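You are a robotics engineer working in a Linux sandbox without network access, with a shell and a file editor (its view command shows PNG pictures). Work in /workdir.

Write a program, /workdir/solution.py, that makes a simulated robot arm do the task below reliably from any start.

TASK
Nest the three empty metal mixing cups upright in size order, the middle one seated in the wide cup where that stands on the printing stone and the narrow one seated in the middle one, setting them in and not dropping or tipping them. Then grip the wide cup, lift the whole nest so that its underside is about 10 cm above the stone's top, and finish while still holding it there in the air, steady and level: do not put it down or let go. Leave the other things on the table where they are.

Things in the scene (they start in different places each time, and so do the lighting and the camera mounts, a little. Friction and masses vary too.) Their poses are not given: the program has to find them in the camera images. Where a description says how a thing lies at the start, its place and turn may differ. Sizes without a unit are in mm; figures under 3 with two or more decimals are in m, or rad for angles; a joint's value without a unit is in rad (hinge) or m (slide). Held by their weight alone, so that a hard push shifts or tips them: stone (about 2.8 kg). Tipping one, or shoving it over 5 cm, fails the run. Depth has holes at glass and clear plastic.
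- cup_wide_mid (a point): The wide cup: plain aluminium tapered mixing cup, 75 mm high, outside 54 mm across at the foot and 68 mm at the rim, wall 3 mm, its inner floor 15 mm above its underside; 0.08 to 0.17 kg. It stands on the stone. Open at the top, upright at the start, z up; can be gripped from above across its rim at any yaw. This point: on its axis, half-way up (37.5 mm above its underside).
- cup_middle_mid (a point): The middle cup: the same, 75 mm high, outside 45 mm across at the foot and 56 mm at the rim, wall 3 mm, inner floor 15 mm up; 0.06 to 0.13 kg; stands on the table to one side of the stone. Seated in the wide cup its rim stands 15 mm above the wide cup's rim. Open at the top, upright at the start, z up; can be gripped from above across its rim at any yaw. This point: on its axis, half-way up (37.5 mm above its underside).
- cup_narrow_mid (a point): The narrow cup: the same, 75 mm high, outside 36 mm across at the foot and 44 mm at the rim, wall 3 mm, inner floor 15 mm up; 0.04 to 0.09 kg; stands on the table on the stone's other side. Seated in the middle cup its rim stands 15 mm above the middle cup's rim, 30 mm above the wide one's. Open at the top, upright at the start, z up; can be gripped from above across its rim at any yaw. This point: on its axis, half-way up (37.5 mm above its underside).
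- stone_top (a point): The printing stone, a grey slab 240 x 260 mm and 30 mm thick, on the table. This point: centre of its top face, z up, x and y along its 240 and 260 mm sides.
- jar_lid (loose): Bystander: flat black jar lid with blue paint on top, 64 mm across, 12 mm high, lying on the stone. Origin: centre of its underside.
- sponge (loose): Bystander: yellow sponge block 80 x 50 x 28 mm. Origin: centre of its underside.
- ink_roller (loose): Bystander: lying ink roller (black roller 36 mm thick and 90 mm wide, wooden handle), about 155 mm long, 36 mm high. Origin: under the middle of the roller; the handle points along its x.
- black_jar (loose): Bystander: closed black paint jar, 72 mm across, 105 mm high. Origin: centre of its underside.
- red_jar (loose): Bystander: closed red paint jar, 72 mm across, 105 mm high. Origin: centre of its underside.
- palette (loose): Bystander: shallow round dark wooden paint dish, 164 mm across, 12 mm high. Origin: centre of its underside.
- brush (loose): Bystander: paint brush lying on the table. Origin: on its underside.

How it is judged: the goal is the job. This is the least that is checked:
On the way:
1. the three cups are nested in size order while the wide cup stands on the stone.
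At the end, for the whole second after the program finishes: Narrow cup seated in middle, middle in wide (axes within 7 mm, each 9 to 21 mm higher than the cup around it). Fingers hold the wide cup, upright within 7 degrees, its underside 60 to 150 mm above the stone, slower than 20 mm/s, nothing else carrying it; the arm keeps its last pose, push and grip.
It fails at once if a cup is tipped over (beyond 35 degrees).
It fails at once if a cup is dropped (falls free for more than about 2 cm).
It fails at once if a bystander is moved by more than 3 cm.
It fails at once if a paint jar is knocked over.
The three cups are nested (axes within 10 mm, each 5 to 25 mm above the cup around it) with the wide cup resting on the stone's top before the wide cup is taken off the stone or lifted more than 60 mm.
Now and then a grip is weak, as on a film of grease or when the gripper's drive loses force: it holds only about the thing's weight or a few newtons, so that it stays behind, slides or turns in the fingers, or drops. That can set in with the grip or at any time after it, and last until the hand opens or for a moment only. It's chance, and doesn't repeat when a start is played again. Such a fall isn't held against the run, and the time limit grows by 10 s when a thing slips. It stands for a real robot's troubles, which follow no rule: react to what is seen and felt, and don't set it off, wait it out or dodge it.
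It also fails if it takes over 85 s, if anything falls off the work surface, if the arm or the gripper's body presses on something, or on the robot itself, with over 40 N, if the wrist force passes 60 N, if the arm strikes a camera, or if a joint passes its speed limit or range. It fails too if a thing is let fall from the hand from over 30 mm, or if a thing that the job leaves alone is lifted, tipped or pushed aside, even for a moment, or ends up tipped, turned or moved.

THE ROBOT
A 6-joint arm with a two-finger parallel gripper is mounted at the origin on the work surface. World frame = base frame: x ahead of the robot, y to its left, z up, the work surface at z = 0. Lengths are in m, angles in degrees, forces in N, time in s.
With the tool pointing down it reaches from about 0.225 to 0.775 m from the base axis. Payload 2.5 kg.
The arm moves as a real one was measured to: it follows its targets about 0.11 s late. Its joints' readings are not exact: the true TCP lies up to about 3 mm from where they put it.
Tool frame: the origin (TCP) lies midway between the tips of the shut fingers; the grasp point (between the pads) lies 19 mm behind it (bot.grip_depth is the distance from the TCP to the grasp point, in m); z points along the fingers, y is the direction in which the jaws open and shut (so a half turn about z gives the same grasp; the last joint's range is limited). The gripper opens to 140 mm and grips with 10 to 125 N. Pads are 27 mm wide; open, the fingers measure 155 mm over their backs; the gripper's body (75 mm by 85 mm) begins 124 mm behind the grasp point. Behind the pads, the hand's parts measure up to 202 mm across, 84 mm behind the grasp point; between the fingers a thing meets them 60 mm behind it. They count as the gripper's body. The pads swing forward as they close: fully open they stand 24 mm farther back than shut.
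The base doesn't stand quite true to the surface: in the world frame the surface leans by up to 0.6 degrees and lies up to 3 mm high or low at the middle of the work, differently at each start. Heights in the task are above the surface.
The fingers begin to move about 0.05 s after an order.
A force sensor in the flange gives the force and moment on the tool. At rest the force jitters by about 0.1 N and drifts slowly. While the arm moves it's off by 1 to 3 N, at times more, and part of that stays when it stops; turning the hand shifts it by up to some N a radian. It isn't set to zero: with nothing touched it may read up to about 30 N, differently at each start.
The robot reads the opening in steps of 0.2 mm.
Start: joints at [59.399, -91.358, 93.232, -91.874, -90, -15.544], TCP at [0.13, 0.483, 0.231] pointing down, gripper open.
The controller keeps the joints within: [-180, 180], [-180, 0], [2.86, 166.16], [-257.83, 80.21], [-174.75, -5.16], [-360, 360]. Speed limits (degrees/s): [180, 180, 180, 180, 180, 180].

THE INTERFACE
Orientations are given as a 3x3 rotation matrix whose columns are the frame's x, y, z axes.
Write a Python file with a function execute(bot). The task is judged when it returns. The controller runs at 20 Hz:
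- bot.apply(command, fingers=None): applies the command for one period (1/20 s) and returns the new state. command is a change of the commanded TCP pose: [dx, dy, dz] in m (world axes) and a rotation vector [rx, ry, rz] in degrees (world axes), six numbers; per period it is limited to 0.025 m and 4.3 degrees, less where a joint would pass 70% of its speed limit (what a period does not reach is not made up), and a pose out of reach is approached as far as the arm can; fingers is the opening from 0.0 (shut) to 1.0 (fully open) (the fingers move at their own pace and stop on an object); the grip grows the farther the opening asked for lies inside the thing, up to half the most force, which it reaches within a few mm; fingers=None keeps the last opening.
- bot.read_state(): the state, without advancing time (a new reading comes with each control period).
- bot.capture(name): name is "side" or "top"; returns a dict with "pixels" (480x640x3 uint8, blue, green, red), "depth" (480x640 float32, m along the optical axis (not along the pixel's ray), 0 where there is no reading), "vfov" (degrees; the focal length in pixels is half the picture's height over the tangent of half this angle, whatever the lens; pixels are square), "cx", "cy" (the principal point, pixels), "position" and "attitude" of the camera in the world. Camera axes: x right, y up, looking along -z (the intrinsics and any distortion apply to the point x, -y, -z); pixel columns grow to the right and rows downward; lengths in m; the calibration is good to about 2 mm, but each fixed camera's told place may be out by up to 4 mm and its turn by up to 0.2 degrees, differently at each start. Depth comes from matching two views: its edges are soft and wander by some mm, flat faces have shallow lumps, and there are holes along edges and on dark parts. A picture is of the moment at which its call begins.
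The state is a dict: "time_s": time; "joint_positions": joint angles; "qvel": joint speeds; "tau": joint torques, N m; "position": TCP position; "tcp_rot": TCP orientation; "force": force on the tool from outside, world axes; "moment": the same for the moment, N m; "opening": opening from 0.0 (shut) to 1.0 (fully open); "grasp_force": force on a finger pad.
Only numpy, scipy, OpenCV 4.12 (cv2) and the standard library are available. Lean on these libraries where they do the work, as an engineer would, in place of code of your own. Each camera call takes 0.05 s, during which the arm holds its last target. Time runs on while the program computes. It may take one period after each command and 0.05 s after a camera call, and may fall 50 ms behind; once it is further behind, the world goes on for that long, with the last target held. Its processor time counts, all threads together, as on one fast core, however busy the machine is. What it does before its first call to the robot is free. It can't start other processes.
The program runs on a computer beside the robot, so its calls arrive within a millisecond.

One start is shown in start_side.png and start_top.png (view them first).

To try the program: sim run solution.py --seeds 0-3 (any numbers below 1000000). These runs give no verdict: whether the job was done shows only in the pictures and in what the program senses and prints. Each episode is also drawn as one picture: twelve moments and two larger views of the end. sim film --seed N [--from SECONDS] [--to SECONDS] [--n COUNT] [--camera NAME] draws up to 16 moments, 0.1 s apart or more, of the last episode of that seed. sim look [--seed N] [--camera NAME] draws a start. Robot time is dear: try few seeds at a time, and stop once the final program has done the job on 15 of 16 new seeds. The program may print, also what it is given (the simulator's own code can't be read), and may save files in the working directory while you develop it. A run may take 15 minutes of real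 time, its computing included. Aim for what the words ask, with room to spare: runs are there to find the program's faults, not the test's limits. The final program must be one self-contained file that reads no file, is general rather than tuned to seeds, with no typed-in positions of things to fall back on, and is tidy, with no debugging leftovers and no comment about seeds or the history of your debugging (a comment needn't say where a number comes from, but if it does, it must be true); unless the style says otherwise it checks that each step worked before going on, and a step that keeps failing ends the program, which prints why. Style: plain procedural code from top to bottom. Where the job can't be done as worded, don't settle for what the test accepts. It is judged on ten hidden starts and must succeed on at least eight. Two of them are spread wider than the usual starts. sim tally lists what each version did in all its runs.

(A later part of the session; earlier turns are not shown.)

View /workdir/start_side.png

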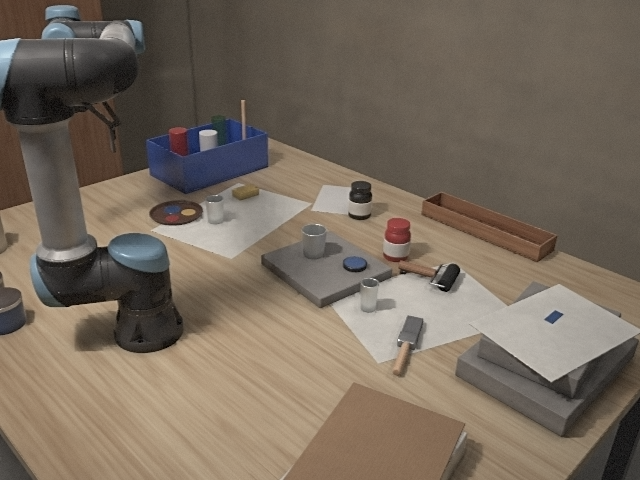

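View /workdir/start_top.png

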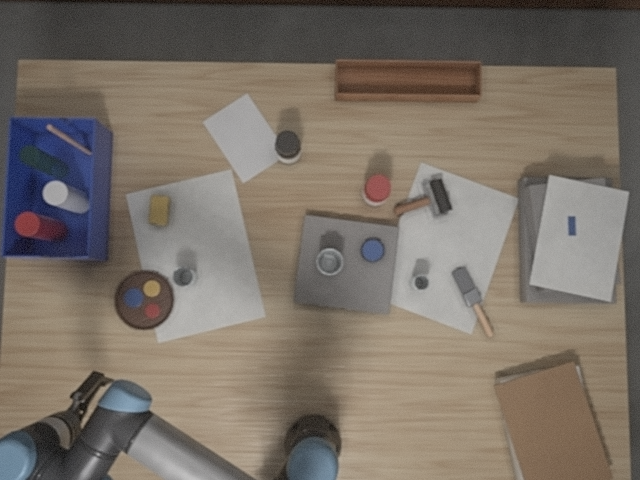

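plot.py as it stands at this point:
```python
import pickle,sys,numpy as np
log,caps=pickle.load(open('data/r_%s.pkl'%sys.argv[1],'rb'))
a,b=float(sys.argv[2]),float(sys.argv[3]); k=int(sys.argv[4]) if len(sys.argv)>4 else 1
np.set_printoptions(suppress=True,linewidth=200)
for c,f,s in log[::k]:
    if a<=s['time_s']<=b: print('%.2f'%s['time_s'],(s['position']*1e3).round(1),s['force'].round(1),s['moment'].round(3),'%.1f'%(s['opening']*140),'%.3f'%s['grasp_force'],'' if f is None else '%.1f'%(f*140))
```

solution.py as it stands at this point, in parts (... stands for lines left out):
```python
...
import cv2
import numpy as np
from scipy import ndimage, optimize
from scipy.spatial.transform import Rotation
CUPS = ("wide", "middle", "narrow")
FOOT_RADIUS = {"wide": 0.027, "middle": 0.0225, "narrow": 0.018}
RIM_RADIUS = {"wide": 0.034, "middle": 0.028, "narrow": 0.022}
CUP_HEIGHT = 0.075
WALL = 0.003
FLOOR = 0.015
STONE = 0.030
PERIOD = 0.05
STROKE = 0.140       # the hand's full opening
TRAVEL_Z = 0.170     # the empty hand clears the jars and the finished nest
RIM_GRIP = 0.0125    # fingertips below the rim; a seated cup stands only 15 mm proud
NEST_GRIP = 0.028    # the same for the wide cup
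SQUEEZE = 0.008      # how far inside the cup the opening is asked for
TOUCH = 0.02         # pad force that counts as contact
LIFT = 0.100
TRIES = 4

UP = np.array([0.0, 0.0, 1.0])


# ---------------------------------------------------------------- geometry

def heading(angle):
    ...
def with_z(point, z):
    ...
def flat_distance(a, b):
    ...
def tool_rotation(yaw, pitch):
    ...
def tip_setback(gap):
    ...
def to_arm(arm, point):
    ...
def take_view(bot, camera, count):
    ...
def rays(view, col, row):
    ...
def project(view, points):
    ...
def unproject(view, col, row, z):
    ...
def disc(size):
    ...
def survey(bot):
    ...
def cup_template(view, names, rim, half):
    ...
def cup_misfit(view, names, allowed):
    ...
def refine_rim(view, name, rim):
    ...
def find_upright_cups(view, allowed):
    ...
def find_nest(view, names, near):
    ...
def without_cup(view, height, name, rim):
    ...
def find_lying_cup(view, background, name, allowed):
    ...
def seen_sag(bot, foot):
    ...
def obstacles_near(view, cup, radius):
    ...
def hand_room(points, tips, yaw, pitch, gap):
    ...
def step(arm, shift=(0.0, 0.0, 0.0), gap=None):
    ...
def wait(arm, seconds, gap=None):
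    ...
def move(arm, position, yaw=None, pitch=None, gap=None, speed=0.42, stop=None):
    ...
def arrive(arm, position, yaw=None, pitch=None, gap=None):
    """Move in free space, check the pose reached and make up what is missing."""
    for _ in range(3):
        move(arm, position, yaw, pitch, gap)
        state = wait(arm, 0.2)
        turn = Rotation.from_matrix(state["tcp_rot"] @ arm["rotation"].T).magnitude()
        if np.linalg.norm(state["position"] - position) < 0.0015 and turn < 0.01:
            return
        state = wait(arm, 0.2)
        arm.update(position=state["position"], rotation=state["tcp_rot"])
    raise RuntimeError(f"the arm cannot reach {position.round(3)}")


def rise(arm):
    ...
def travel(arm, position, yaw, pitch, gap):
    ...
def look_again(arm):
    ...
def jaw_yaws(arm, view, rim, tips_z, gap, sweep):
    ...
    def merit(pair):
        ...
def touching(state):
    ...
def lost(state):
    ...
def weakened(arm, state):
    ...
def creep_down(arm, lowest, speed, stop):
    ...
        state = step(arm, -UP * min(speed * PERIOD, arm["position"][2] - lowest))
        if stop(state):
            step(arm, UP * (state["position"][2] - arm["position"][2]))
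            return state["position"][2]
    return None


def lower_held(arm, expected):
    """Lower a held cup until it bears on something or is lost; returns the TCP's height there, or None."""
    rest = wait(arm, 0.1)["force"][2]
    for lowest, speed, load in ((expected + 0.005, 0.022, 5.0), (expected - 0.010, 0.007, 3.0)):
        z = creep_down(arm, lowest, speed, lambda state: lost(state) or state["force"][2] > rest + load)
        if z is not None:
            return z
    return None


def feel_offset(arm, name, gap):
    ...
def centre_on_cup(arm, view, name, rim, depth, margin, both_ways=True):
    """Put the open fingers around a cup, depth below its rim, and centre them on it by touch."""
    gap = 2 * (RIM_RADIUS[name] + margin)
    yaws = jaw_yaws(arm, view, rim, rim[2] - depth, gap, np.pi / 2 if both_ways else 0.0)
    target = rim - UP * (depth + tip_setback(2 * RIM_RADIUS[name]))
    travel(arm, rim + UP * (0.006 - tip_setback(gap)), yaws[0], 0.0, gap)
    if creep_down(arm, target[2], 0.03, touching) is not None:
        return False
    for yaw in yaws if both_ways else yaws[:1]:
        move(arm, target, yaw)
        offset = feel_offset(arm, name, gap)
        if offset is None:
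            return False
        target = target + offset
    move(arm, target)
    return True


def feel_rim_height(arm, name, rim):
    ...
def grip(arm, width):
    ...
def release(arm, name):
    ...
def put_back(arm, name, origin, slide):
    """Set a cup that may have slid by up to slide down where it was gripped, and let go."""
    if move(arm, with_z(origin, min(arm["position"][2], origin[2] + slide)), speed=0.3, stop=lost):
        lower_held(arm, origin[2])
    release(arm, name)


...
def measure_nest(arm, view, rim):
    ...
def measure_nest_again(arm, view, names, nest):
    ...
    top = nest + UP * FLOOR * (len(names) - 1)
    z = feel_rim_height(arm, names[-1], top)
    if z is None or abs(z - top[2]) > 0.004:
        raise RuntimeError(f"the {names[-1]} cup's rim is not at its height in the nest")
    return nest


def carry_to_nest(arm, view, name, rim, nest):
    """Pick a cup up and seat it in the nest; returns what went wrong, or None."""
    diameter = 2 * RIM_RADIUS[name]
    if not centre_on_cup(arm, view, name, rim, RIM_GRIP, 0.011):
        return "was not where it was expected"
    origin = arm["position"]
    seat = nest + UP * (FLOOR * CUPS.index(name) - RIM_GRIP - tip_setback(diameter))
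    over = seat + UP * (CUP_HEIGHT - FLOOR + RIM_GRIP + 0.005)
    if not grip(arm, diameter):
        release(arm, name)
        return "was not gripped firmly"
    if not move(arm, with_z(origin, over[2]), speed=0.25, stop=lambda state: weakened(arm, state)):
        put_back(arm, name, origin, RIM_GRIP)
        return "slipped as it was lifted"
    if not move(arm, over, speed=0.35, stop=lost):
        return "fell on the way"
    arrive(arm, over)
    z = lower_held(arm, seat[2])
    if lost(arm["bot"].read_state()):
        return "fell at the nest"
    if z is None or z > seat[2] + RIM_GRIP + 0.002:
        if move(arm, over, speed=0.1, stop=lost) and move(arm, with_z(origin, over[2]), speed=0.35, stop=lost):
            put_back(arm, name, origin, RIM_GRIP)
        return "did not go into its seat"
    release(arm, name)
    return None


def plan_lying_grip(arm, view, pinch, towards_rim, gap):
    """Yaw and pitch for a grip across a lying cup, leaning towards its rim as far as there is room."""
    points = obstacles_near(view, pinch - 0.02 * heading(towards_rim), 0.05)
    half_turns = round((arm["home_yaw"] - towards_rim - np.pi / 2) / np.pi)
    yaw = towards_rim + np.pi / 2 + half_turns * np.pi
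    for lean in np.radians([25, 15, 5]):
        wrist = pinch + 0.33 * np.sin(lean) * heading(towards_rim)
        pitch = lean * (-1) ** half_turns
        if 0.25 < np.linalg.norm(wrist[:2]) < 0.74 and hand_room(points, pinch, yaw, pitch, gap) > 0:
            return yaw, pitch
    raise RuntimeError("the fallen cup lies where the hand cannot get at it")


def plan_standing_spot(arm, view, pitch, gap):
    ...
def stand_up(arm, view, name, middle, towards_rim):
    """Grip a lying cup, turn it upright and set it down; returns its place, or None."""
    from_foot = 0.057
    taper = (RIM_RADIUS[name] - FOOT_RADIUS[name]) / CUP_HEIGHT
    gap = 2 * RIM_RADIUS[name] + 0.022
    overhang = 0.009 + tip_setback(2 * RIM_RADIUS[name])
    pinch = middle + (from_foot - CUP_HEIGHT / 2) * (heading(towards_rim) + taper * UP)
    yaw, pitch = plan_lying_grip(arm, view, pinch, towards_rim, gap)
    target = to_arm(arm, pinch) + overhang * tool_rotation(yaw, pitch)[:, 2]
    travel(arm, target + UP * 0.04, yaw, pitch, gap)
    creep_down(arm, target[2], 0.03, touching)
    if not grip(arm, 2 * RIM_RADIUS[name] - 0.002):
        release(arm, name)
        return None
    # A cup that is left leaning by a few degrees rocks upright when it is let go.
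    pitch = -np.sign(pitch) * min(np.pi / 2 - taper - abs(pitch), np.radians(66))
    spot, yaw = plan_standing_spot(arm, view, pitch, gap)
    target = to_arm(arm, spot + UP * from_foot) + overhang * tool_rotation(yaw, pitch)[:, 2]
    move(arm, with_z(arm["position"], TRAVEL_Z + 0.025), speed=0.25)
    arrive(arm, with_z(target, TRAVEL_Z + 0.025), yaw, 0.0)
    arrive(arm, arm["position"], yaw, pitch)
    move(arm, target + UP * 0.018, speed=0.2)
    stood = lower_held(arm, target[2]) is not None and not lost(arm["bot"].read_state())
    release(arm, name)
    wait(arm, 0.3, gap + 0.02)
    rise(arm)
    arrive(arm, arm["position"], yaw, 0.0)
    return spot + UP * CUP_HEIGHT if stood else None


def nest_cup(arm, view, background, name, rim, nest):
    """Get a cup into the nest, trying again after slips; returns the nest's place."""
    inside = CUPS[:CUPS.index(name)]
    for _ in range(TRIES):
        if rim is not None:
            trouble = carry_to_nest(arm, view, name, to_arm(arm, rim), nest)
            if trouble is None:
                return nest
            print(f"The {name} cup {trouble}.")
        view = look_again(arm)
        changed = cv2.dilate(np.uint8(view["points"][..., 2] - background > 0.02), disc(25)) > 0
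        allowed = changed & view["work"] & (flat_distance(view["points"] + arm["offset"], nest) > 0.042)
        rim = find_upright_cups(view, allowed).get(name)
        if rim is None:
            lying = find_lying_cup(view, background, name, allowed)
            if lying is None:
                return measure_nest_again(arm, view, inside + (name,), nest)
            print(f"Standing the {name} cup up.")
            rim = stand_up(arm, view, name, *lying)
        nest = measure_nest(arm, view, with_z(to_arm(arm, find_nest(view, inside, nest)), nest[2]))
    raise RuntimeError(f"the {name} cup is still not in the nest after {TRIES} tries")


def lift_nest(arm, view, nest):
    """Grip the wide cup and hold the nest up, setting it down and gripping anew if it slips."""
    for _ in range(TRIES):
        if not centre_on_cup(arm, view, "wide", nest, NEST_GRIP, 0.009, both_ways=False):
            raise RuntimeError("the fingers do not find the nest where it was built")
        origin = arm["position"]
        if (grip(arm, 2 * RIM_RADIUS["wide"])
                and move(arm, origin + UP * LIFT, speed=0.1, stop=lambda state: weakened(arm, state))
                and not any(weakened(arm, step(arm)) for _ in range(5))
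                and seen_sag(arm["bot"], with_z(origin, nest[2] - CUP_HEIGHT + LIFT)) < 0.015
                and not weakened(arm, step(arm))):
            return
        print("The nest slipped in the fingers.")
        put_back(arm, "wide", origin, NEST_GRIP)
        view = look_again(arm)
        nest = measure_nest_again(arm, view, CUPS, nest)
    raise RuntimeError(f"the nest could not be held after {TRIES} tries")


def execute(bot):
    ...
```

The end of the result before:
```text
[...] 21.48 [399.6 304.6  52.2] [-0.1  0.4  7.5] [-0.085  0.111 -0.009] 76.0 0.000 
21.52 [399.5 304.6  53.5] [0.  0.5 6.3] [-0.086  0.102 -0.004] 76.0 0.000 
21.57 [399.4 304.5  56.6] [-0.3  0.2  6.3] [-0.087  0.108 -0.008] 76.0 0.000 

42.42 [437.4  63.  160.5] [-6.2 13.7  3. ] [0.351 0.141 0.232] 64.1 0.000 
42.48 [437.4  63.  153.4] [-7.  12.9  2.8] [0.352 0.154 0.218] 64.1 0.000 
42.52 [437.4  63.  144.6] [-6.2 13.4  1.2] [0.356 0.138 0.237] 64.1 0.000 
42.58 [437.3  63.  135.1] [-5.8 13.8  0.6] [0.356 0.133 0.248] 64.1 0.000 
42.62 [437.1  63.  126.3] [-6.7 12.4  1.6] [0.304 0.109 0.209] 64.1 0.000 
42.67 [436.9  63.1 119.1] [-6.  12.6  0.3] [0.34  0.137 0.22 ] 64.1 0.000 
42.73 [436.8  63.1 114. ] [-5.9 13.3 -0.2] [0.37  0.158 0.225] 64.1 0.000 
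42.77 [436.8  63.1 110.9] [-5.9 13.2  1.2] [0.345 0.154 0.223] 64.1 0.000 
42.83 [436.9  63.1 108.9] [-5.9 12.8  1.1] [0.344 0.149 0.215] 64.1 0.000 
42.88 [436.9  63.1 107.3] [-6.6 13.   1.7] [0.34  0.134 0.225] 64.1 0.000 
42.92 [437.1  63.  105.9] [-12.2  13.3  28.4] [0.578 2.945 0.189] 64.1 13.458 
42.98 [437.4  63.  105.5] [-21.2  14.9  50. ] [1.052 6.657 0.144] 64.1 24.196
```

```bash
cd /workdir; python3 - <<'E'
s=open('solution.py').read()
def rep(a,b):
    global s
    assert s.count(a)==1,a
    s=s.replace(a,b)
rep('''        state = wait(arm, 0.2)
        turn =''','''        state = wait(arm, 0.2, gap)
        turn =''')
rep('creep_down(arm, target[2], 0.03, touching) is not None','creep_down(arm, target[2], CREEP, touching) is not None')
rep('creep_down(arm, target[2], 0.03, touching)\n','creep_down(arm, target[2], CREEP, touching)\n')
rep('LIFT = 0.100\n','CREEP = 0.022        # slow enough to stop on an unexpected contact\nLIFT = 0.100\n')
rep('def lower_held(arm, expected):','def lower_held(arm, expected, beyond):')
rep('((expected + 0.005, 0.022, 5.0), (expected - 0.010, 0.007, 3.0))','((expected + 0.005, CREEP, 5.0), (expected - beyond, 0.007, 3.0))')
rep('''    """Set a cup that may have slid by up to slide down where it was gripped, and let go."""
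    if move(arm, with_z(origin, min(arm["position"][2], origin[2] + slide)), speed=0.3, stop=lost):
        lower_held(arm, origin[2])
    release(arm, name)
''','''    """Set a cup that may have slid by slide down where it was gripped; returns False if it fell first."""
    if move(arm, with_z(origin, min(arm["position"][2], origin[2] + slide)), speed=0.3, stop=lost):
        lower_held(arm, origin[2], 0.001)
    kept = not lost(arm["bot"].read_state())
    release(arm, name)
    return kept
''')
a=s.index('def carry_to_nest'); b=s.index('def plan_lying_grip')
s=s[:a]+'''def pick_up(arm, view, name, rim, height):
    """Grip a cup and raise the TCP to height; returns where it was gripped, or None if it is astray."""
    for _ in range(TRIES):
        if not centre_on_cup(arm, view, name, rim, RIM_GRIP, 0.011):
            print(f"The {name} cup is not where it was expected.")
            return None
        origin = arm["position"]
        if (grip(arm, 2 * RIM_RADIUS[name])
                and move(arm, with_z(origin, height), speed=0.25, stop=lambda state: weakened(arm, state))):
            return origin
        print(f"The grip on the {name} cup is weak.")
        if not put_back(arm, name, origin, RIM_GRIP):
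            return None
        rim = with_z(origin, rim[2])
    raise RuntimeError(f"the {name} cup could not be lifted in {TRIES} tries")


def carry_to_nest(arm, view, name, rim, nest):
    """Pick a cup up and set it into the nest; tells whether it was felt to be seated."""
    seat = nest + UP * (FLOOR * CUPS.index(name) - RIM_GRIP - tip_setback(2 * RIM_RADIUS[name]))
    over = seat + UP * (CUP_HEIGHT - FLOOR + RIM_GRIP + 0.005)
    origin = pick_up(arm, view, name, rim, over[2])
    if origin is None:
        return False
    z = None
    if move(arm, over, speed=0.35, stop=lost):
        arrive(arm, over)
        z = lower_held(arm, seat[2], 0.005)
    if lost(arm["bot"].read_state()):
        print(f"The {name} cup fell.")
        return False
    # A cup that has slid in the fingers meets its seat early by as much.
    if z is None or z > seat[2] + RIM_GRIP + 0.002:
        print(f"The {name} cup does not go into its seat.")
        if move(arm, over, speed=0.1, stop=lost) and move(arm, with_z(origin, over[2]), speed=0.35, stop=lost):
            put_back(arm, name, origin, RIM_GRIP)
        return False
    release(arm, name)
    return True


'''+s[b:]
rep('lower_held(arm, target[2]) is not None','lower_held(arm, target[2], 0.012) is not None')
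rep('''        if rim is not None:
            trouble = carry_to_nest(arm, view, name, to_arm(arm, rim), nest)
            if trouble is None:
                return nest
            print(f"The {name} cup {trouble}.")
''','''        if rim is not None and carry_to_nest(arm, view, name, to_arm(arm, rim), nest):
            return nest
''')
rep('''        print("The nest slipped in the fingers.")
        put_back(arm, "wide", origin, NEST_GRIP)
        view = look_again(arm)
        nest = measure_nest_again(arm, view, CUPS, nest)
''','''        print("The grip on the nest is weak.")
        if put_back(arm, "wide", origin, NEST_GRIP):
            nest = with_z(origin, nest[2])
        else:
            view = look_again(arm)
            nest = measure_nest_again(arm, view, CUPS, nest)
''')
open('solution.py','w').write(s)
E
cat > inj.txt <<'E'

# injected faults, chosen per scene
_plain=_B.apply
_st={'n':0,'held':False,'left':0,'done':False,'last':1.0,'p0':None}
def _apply(s,c,f=None):
    st=s.b.read_state()
    if f is not None: _st['last']=f
    held=st['grasp_force']>55 and f is None
    if held and not _st['held'] and (_st['p0'] is None or _st.get('open')): _st['n']+=1; _st['p0']=st['position']; _st['open']=False
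    if f is not None and st['grasp_force']==0: _st['open']=True
    _st['held']=held
    grip_no,kind,val=PLAN[int(abs(s.caps[0][2]['position'][0])*1e7)]
    if held and not _st['done'] and _st['n']==grip_no:
        d=st['position']-_st['p0']
        if (kind=='xy' and np.hypot(*d[:2])>val) or (kind=='z' and d[2]>val) or (kind=='in' and np.hypot(*d[:2])>.1 and st['qvel'].__abs__().max()<6 and d[2]<val):
            _st['done']=True; _st['left']=4; print('  INJECT',round(st['time_s'],1))
    if _st['left']:
        _st['left']-=1; f=_st['last']+(.012/.14 if _st['left'] else 0)
    return _plain(s,c,f)
_B.apply=_apply
E
(cat solution.py wrap.txt; echo "PLAN={4045146:(1,'xy',.15),4041675:(2,'xy',.12),4426384:(1,'in',.10),3852902:(3,'z',.04)}"; cat inj.txt) > devi.py; sim run devi.py --seeds 4-7
```

```text
seed 4: ran (81.93 s, 0.38 s of it while the program computed)
  peaks (forces smoothed over 0.04 s; joint_speed as a share of its limit): {'wrist_N': 23.5, 'joint_speed': 0.57}
  printed:
      9.0 centre_on_cup ('wide', True, array([3.9, 1.8]))
      10.2 feel_rim_height 5.0
      18.5 centre_on_cup ('middle', True, array([-1.6, -0.9]))
      INJECT 20.7
    The middle cup fell.
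      22.9 find_lying_cup (array([0.5866, 0.1882, 0.0252]), np.float64(0.21325205885780946))
    Standing the middle cup up.
      22.9 plan_lying_grip (np.float64(-1.357544267937087), np.float64(-0.08726646259971647))
      27.9 plan_standing_spot (array([0.4856, 0.2285, 0.    ]), np.float64(-2.7538076695325513))
      34.0 lower_held 10.4
      37.1 stand_up [0.4856 0.2285 0.075 ]
      37.1 find_nest [0.5024 0.0414 0.105 ]
      44.7 centre_on_cup ('wide', True, array([-1.7,  0.9]))
      51.6 centre_on_cup ('middle', True, array([0.3, 8. ]))
      58.4 lower_held 0.6
      66.6 centre_on_cup ('narrow', True, array([ 2. , -0.6]))
      73.8 lower_held 0.8
      78.1 centre_on_cup ('wide', True, array([-0., -0.]))
      80.5 seen_sag 0.0030000000000000235
    Done: holding the nest above the stone.
    TAG 4045146 force dips [28.08, 28.13]
seed 5: ran (56.96 s, 0.41 s of it while the program computed)
  peaks (forces smoothed over 0.04 s; joint_speed as a share of its limit): {'wrist_N': 10.95, 'joint_speed': 0.41}
  printed:
      9.3 centre_on_cup ('wide', True, array([ 2.6, -1. ]))
      11.0 feel_rim_height 1.4
      18.7 centre_on_cup ('middle', True, array([-1.2, -1.4]))
      25.6 lower_held 0.8
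      33.8 centre_on_cup ('narrow', True, array([-0.4, -0. ]))
      INJECT 36.0
    The narrow cup fell.
      38.5 find_lying_cup None
      38.5 find_nest [0.5381 0.0421 0.105 ]
      47.3 centre_on_cup ('wide', True, array([-2.6,  1. ]))
      49.3 feel_rim_height -0.2
      53.2 centre_on_cup ('wide', True, array([ 1.7, -0.5]))
      55.6 seen_sag -0.006999999999999985
    Done: holding the nest above the stone.
    TAG 4041675 force dips []
seed 6: ran (59.37 s, 0.52 s of it while the program computed)
  peaks (forces smoothed over 0.04 s; joint_speed as a share of its limit): {'wrist_N': 12.05, 'joint_speed': 0.41}
  printed:
      9.2 centre_on_cup ('wide', True, array([2.1, 2.8]))
      10.4 feel_rim_height 5.1
      18.8 centre_on_cup ('middle', True, array([-1.6, -0.9]))
      INJECT 23.4
      23.5 lower_held 54.5
    The middle cup fell.
      25.9 find_lying_cup None
      25.9 find_nest [0.4355 0.0572 0.105 ]
      34.6 centre_on_cup ('wide', True, array([-0.2,  2.4]))
      36.6 feel_rim_height -0.1
      44.1 centre_on_cup ('narrow', True, array([ 2.2, -0. ]))
      51.3 lower_held -0.2
      55.6 centre_on_cup ('wide', True, array([-0. , -0.8]))
      58.0 seen_sag 0.007000000000000027
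    Done: holding the nest above the stone.
    TAG 4426384 force dips []
seed 7: ran (67.98 s, 0.42 s of it while the program computed)
  peaks (forces smoothed over 0.04 s; joint_speed as a share of its limit): {'wrist_N': 12.75, 'joint_speed': 0.58}
  printed:
      9.5 centre_on_cup ('wide', True, array([-0.9,  1.6]))
      11.0 feel_rim_height 3.1
      18.9 centre_on_cup ('middle', True, array([2.8, 1.3]))
      25.9 lower_held 0.4
      33.7 centre_on_cup ('narrow', True, array([ 2.4, -0.1]))
      40.6 lower_held 0.6
      45.0 centre_on_cup ('wide', True, array([ 0.3, -1.2]))
      INJECT 46.3
    The grip on the nest is weak.
      49.6 find_nest [ 0.5165 -0.0361  0.105 ]
      58.3 centre_on_cup ('wide', True, array([ 3.1, -1.1]))
      60.4 feel_rim_height -0.2
      64.2 centre_on_cup ('wide', True, array([-1.7,  0.5]))
      66.6 seen_sag 0.0030000000000000235
    Done: holding the nest above the stone.
    TAG 3852902 force dips []
seed 4 drawn, picture: /workdir/pics/film_21_4.png
seed 5 drawn, picture: /workdir/pics/film_21_5.png
seed 6 drawn, picture: /workdir/pics/film_21_6.png
seed 7 drawn, picture: /workdir/pics/film_21_7.png
4 run
```

```bash
cd /workdir; sim film --seed 4 --from 22 --to 38 --n 16; python3 plot.py 4045146 25.5 28.6; python3 plot.py 4045146 33.5 35.2 
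```

View /workdir/pics/film_21_4.png

```text
picture: /workdir/pics/part_0_4.png
25.53 [608.6 193.9  87.8] [-11.2   3.2  -4.1] [ 0.179  0.122 -0.146] 78.0 0.000 
25.58 [608.5 193.9  79. ] [-10.7   4.9  -3.7] [ 0.211  0.104 -0.159] 78.0 0.000 
25.63 [608.3 193.9  71.7] [-10.8   4.5  -4.5] [ 0.196  0.105 -0.141] 78.0 0.000 
25.68 [608.3 193.9  66.3] [-10.4   4.7  -3.6] [ 0.189  0.099 -0.142] 78.0 0.000 
25.73 [608.3 193.9  62.7] [-11.4   4.2  -3.7] [ 0.176  0.126 -0.142] 78.0 0.000 
25.78 [608.3 193.9  60.6] [-11.3   4.3  -2.8] [ 0.18   0.124 -0.147] 78.0 0.000 
25.83 [608.4 193.9  59.2] [-10.5   4.3  -2.9] [ 0.185  0.117 -0.144] 78.0 0.000 
25.88 [608.5 193.9  58.1] [-10.7   4.2  -2.4] [ 0.181  0.128 -0.147] 78.0 0.000 
25.93 [608.5 193.9  57. ] [-11.2   4.7  -2.6] [ 0.201  0.128 -0.152] 78.0 0.000 
25.98 [608.5 193.9  55.9] [-11.1   4.8  -2.4] [ 0.191  0.126 -0.145] 78.0 0.000 
26.03 [608.5 193.9  54.8] [-10.9   4.7  -2.7] [ 0.199  0.14  -0.149] 78.0 0.000 
26.08 [608.5 193.9  53.7] [-10.7   4.8  -2.3] [ 0.199  0.121 -0.145] 78.0 0.000 
26.13 [608.5 193.9  52.6] [-10.9   4.8  -2.8] [ 0.193  0.11  -0.146] 78.0 0.000 
26.18 [608.5 193.9  51.5] [-10.3   4.1  -2.9] [ 0.183  0.116 -0.136] 78.0 0.000 
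26.23 [608.5 193.9  50.4] [-10.7   4.5  -2.8] [ 0.179  0.118 -0.14 ] 78.0 0.000 
26.28 [608.5 193.9  49.3] [-10.8   4.5  -3.4] [ 0.19   0.122 -0.144] 78.0 0.000 
26.33 [608.5 193.9  48.2] [-11.8   4.3  -3.6] [ 0.192  0.137 -0.153] 78.0 0.000 
26.38 [608.5 193.9  47.1] [-11.8   4.5  -3.7] [ 0.199  0.142 -0.162] 78.0 0.000 
26.43 [608.5 193.9  46. ] [-11.3   4.6  -2.9] [ 0.192  0.134 -0.146] 78.0 0.000 
26.48 [608.5 193.9  44.9] [-11.9   4.4  -3.1] [ 0.194  0.14  -0.152] 78.0 0.000 
26.53 [608.5 193.9  43.8] [-11.6   4.   -3. ] [ 0.179  0.15  -0.151] 78.0 0.000 
26.58 [608.5 193.9  42.7] [-10.7   4.3  -2.7] [ 0.177  0.136 -0.144] 78.0 0.000 
26.63 [608.5 193.9  41.6] [-11.3   4.5  -2.7] [ 0.189  0.148 -0.144] 78.0 0.000 
26.68 [608.5 193.9  40.5] [-11.4   4.9  -2.7] [ 0.206  0.156 -0.153] 78.0 0.000 
26.73 [608.5 193.9  39.4] [-11.6   4.5  -2.6] [ 0.203  0.149 -0.148] 78.0 0.000 
26.78 [608.5 193.9  38.3] [-11.    4.5  -3.1] [ 0.181  0.142 -0.154] 78.0 0.000 
26.83 [608.5 193.9  37.2] [-11.3   4.8  -3. ] [ 0.2    0.142 -0.153] 78.0 0.000 
26.88 [608.5 193.9  36.1] [-11.6   4.7  -2.4] [ 0.203  0.146 -0.158] 78.0 0.000 
26.93 [608.5 193.9  35. ] [-11.5   4.8  -2.8] [ 0.201  0.14  -0.154] 78.0 0.000 
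26.98 [608.5 193.9  33.9] [-11.4   4.6  -2.6] [ 0.185  0.146 -0.147] 78.0 0.000 
27.03 [608.5 193.9  32.8] [-11.4   4.8  -2.6] [ 0.189  0.148 -0.155] 78.0 0.000 
27.08 [608.5 193.9  31.7] [-10.9   4.8  -2.3] [ 0.191  0.145 -0.146] 78.0 0.000 
27.13 [608.5 193.9  30.6] [-10.9   5.   -2.8] [ 0.194  0.128 -0.145] 78.0 0.000 
27.18 [608.5 193.9  29.5] [-10.6   4.8  -2.1] [ 0.189  0.132 -0.144] 78.0 0.000 
27.23 [608.5 193.9  28.4] [-10.9   4.7  -2. ] [ 0.185  0.146 -0.14 ] 78.0 0.000 
27.28 [608.5 193.9  27.3] [-11.1   4.6  -2.2] [ 0.179  0.138 -0.143] 78.0 0.000 
27.33 [608.6 194.   26.3] [-13.1   3.7   8.9] [ 0.307  1.337 -0.011] 78.0 5.744 
27.38 [608.7 194.   26. ] [-17.6   2.5  17.9] [0.183 2.947 0.188] 78.0 10.156 
27.43 [608.7 194.   26.3] [-14.6   3.3   8.2] [0.103 1.886 0.066] 78.0 5.261 60.0
27.48 [608.7 194.3  27.1] [-21.3   3.1  22.9] [0.502 3.982 0.196] 68.2 12.865 58.0
27.53 [609.1 194.   27.7] [-15.9  -0.2  13.3] [-0.84   2.247  0.135] 58.8 8.076 56.0
27.58 [609.2 193.7  27.6] [-13.4   0.2  11.5] [-0.835  1.333  0.037] 56.1 11.084 54.0
27.63 [609.3 193.7  27.7] [-14.5   1.1  13.8] [-0.665  1.647  0.018] 54.8 24.732 52.0
27.68 [609.3 193.7  27.9] [-14.8   0.8  15.8] [-0.665  1.911 -0.026] 53.3 40.721 50.0
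27.73 [609.4 193.7  28. ] [-15.7   1.1  17.9] [-0.708  2.22  -0.05 ] 52.0 57.810 48.0
27.78 [609.4 193.7  28.1] [-15.8   1.1  19. ] [-0.722  2.306 -0.056] 51.5 64.877 46.0
27.83 [609.4 193.7  28.1] [-16.    0.8  19. ] [-0.736  2.301 -0.05 ] 51.5 64.898 46.0
27.88 [609.4 193.7  28.1] [-15.7   1.   18.8] [-0.733  2.295 -0.052] 51.5 64.896 46.0
27.93 [609.4 193.7  28.1] [-15.8   1.   19.1] [-0.731  2.29  -0.06 ] 51.5 64.896 46.0
27.98 [609.4 193.7  28.1] [-15.7   1.1  17.8] [-0.727  2.197 -0.06 ] 51.5 64.783 
28.03 [609.3 193.7  28.3] [-14.    1.1  12.2] [-0.64   1.449 -0.062] 51.5 64.688 
28.08 [609.2 193.7  28.6] [-10.6   2.4   0.1] [-0.213 -0.064 -0.117] 51.3 63.953 
28.13 [608.7 193.8  29.8] [-11.2   4.4  -5.3] [ 0.216  0.092 -0.146] 51.1 61.937 
28.18 [608.3 193.9  32.6] [-11.1   4.3  -5.8] [ 0.177  0.058 -0.134] 51.1 61.993 
28.23 [608.2 193.9  37.4] [-11.    4.2  -4.8] [ 0.19   0.041 -0.134] 51.1 61.974 
28.28 [608.2 193.9  44.1] [-11.1   4.1  -4.9] [ 0.2    0.054 -0.154] 51.1 61.973 
28.33 [608.3 193.9  52.6] [-11.1   3.3  -4.5] [ 0.192  0.065 -0.142] 51.1 61.971 
28.38 [608.4 193.9  62.6] [-10.9   4.   -4.4] [ 0.174  0.073 -0.135] 51.1 61.973 
28.43 [608.5 193.9  73.7] [-10.5   4.6  -3.9] [ 0.181  0.073 -0.137] 51.1 61.977 
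28.48 [608.6 194.   85.4] [-11.    3.3  -4.4] [ 0.17   0.056 -0.134] 51.1 61.981 
28.53 [608.7 194.   97.3] [-11.4   4.5  -4.5] [ 0.18   0.083 -0.136] 51.1 61.984 
28.58 [608.7 194.  109.4] [-11.4   4.7  -4.2] [ 0.194  0.08  -0.137] 51.1 61.986 
33.53 [493.4 220.4  75.3] [-5.4  6.9 -8.8] [ 2.213  0.895 -0.125] 51.1 62.174 
33.58 [493.5 220.4  74.9] [-5.3  6.4 -8.6] [ 2.17   0.871 -0.124] 51.1 62.171 
33.63 [493.5 220.4  74.5] [-5.6  6.4 -8.6] [ 2.159  0.872 -0.124] 51.1 62.175 
33.68 [493.5 220.4  73.7] [-5.   6.3 -8.6] [ 2.164  0.875 -0.119] 51.1 62.177 
33.73 [493.5 220.4  72.7] [-5.5  5.7 -8.8] [ 2.164  0.877 -0.13 ] 51.1 62.179 
33.78 [493.5 220.4  71.6] [-4.9  6.6 -8. ] [ 2.162  0.861 -0.111] 51.1 62.180 
33.83 [493.5 220.4  70.5] [-5.4  6.5 -8.7] [ 2.181  0.877 -0.131] 51.1 62.180 
33.88 [493.5 220.4  69.4] [-4.9  6.6 -8.8] [ 2.184  0.877 -0.123] 51.1 62.180 
33.93 [493.5 220.4  68.3] [-5.4  6.9 -8.9] [ 2.191  0.88  -0.132] 51.1 62.180 
33.98 [493.5 220.4  67.3] [-6.4  6.5 -2.9] [ 0.386  0.362 -0.428] 51.1 62.135 
34.03 [493.9 220.4  66.9] [-9.5  6.5  5.3] [-2.247 -0.014 -1.416] 51.1 61.992 
34.08 [493.8 220.4  67.1] [-8.3  6.  -0.2] [-0.535  0.448 -1.092] 51.1 62.060 48.0
34.13 [493.7 220.4  67.3] [-6.5  6.9 -4.7] [ 0.875  0.576 -0.447] 51.1 62.143 52.0
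34.18 [493.7 220.5  67.4] [-5.6  6.7 -6.6] [ 1.489  0.67  -0.212] 52.3 46.063 56.0
34.23 [493.6 220.5  67.3] [-5.3  6.9 -8.5] [ 2.094  0.826 -0.112] 55.9 5.020 60.0
34.28 [493.6 220.5  67.3] [-5.   7.2 -7.8] [ 2.007  0.781 -0.065] 59.8 0.059 64.0
34.33 [493.6 220.5  67.3] [-5.5  6.7 -8.2] [ 1.978  0.793 -0.136] 63.9 0.000 68.0
34.38 [493.6 220.4  67.3] [-5.1  6.6 -8.4] [ 1.979  0.796 -0.119] 67.9 0.000 72.0
34.43 [493.6 220.4  67.3] [-5.4  6.7 -8.3] [ 1.976  0.795 -0.126] 71.9 0.000 76.0
34.48 [493.6 220.4  67.3] [-5.1  6.7 -8.5] [ 1.98   0.789 -0.128] 75.9 0.000 98.0
34.53 [493.5 220.4  67.3] [-5.3  7.1 -8.2] [ 1.98  0.79 -0.12] 86.0 0.000 98.0
34.58 [493.6 220.4  67.3] [-5.1  7.  -7.9] [ 1.979  0.783 -0.125] 96.8 0.000 98.0
34.63 [493.5 220.4  67.3] [-5.2  6.7 -8.1] [ 1.976  0.79  -0.124] 97.9 0.000 98.0
34.68 [493.6 220.4  67.3] [-5.1  6.9 -8.2] [ 1.969  0.789 -0.127] 97.9 0.000 98.0
34.73 [493.6 220.4  67.3] [-5.4  7.  -8.3] [ 1.979  0.793 -0.125] 97.9 0.000 98.0
34.78 [493.5 220.4  67.3] [-5.2  7.4 -8.6] [ 2.001  0.792 -0.119] 97.9 0.000 
34.83 [493.5 220.4  67.7] [-5.5  7.1 -9.1] [ 2.062  0.817 -0.129] 97.9 0.000 
34.88 [493.5 220.4  69.1] [-5.   6.7 -9.5] [ 2.11   0.84  -0.117] 97.9 0.000 
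34.93 [493.4 220.3  72.3] [-5.4  6.6 -9.9] [ 2.159  0.852 -0.13 ] 97.9 0.000 
34.98 [493.4 220.3  77.9] [-5.   6.1 -9.9] [ 2.179  0.873 -0.134] 97.9 0.000 
35.03 [493.4 220.3  86.4] [-5.   6.4 -9.9] [ 2.164  0.864 -0.142] 97.9 0.000 
35.08 [493.5 220.4  97.6] [-5.9  6.3 -9.6] [ 2.099  0.853 -0.137] 97.9 0.000 
35.13 [493.6 220.4 110.6] [-6.3  7.2 -9.7] [ 2.043  0.826 -0.147] 97.9 0.000 
35.18 [493.7 220.6 124.4] [-5.6  6.5 -8. ] [ 1.937  0.759 -0.118] 97.9 0.000
```

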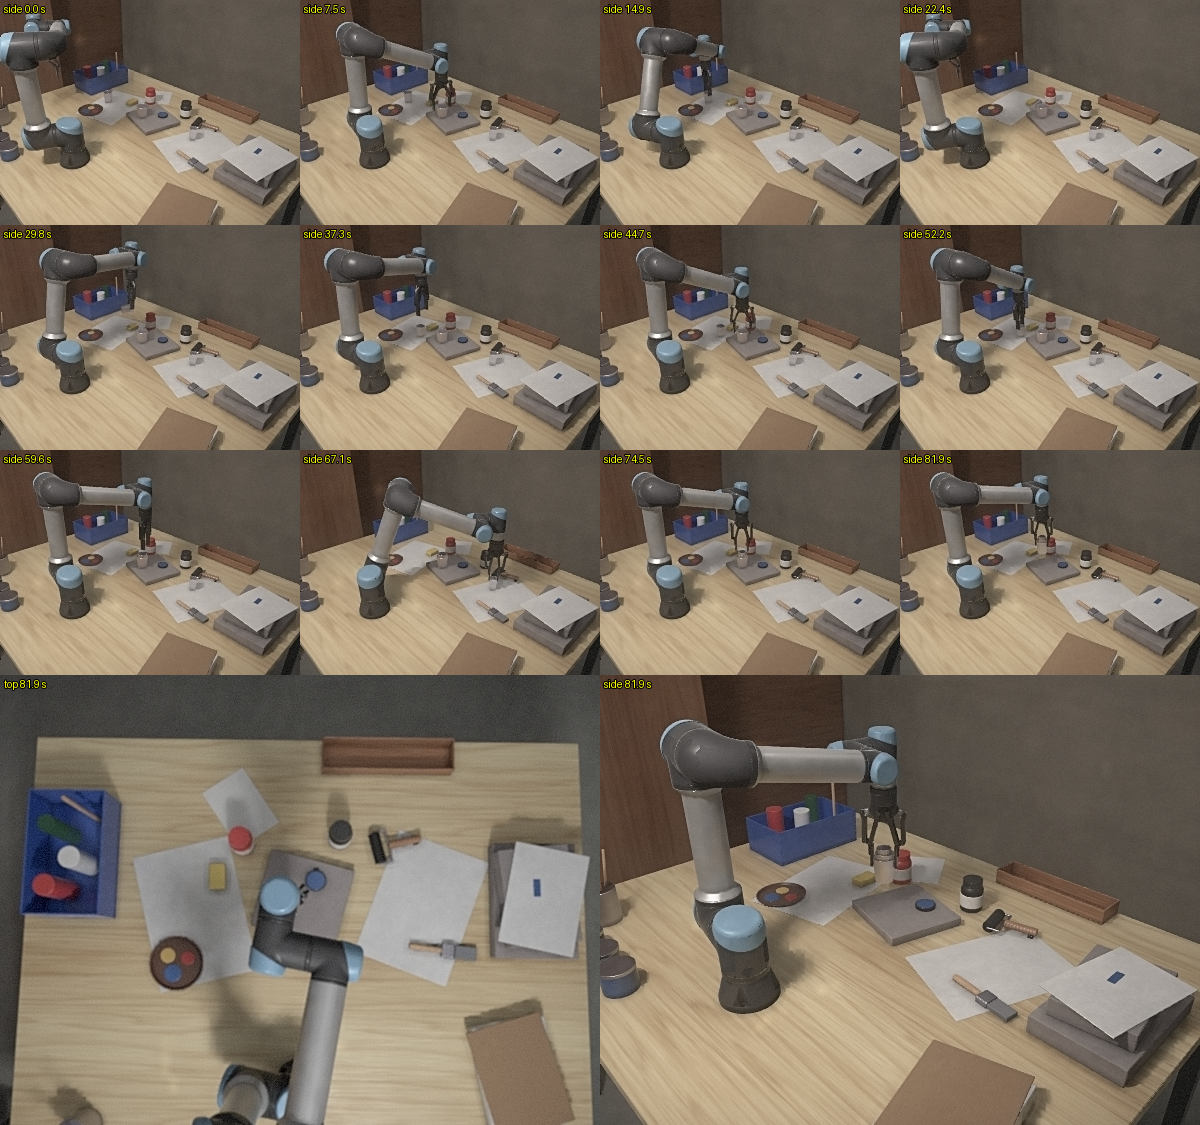

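View /workdir/pics/part_0_4.png

```bash
cd /workdir; cp data/r_4045146.pkl data/lying2.pkl; python3 - <<'E'
import pickle,cv2,numpy as np
from solution import *
class Fake:
    def __init__(s,c): s.c=list(c)
    def capture(s,n): return s.c.pop(0)[2]
log,caps=pickle.load(open('data/lying2.pkl','rb'))
o=[]
for k in (0,5):
    b=survey(Fake(caps[k:k+5])); u,v=np.rint(project(b,np.array([.58,.19,.03]))).astype(int)
    o.append(np.vstack([cv2.resize(x[v-50:v+50,u-50:u+50],None,fx=5,fy=5,interpolation=cv2.INTER_NEAREST) for x in (np.uint8(b['pixels']),cv2.applyColorMap(np.uint8(np.clip((b['points'][...,2]+.01)/.1*255,0,255)),cv2.COLORMAP_TURBO))]))
r=[]
for t in ('4045146','4041675','4426384','3852902'):
    log,caps=pickle.load(open('data/r_%s.pkl'%t,'rb')); n,st,c=caps[-1]
    b=take_view(Fake(caps[-1:]),'side',1); u,v=np.rint(project(b,st['position'])).astype(int)
    r.append(cv2.resize(c['pixels'][v-45:v+38,u-33:u+33],(396,500),interpolation=cv2.INTER_CUBIC))
cv2.imwrite('t.png',np.hstack(o+[np.vstack(r[:2]),np.vstack(r[2:])]))
E
```

View /workdir/t.png

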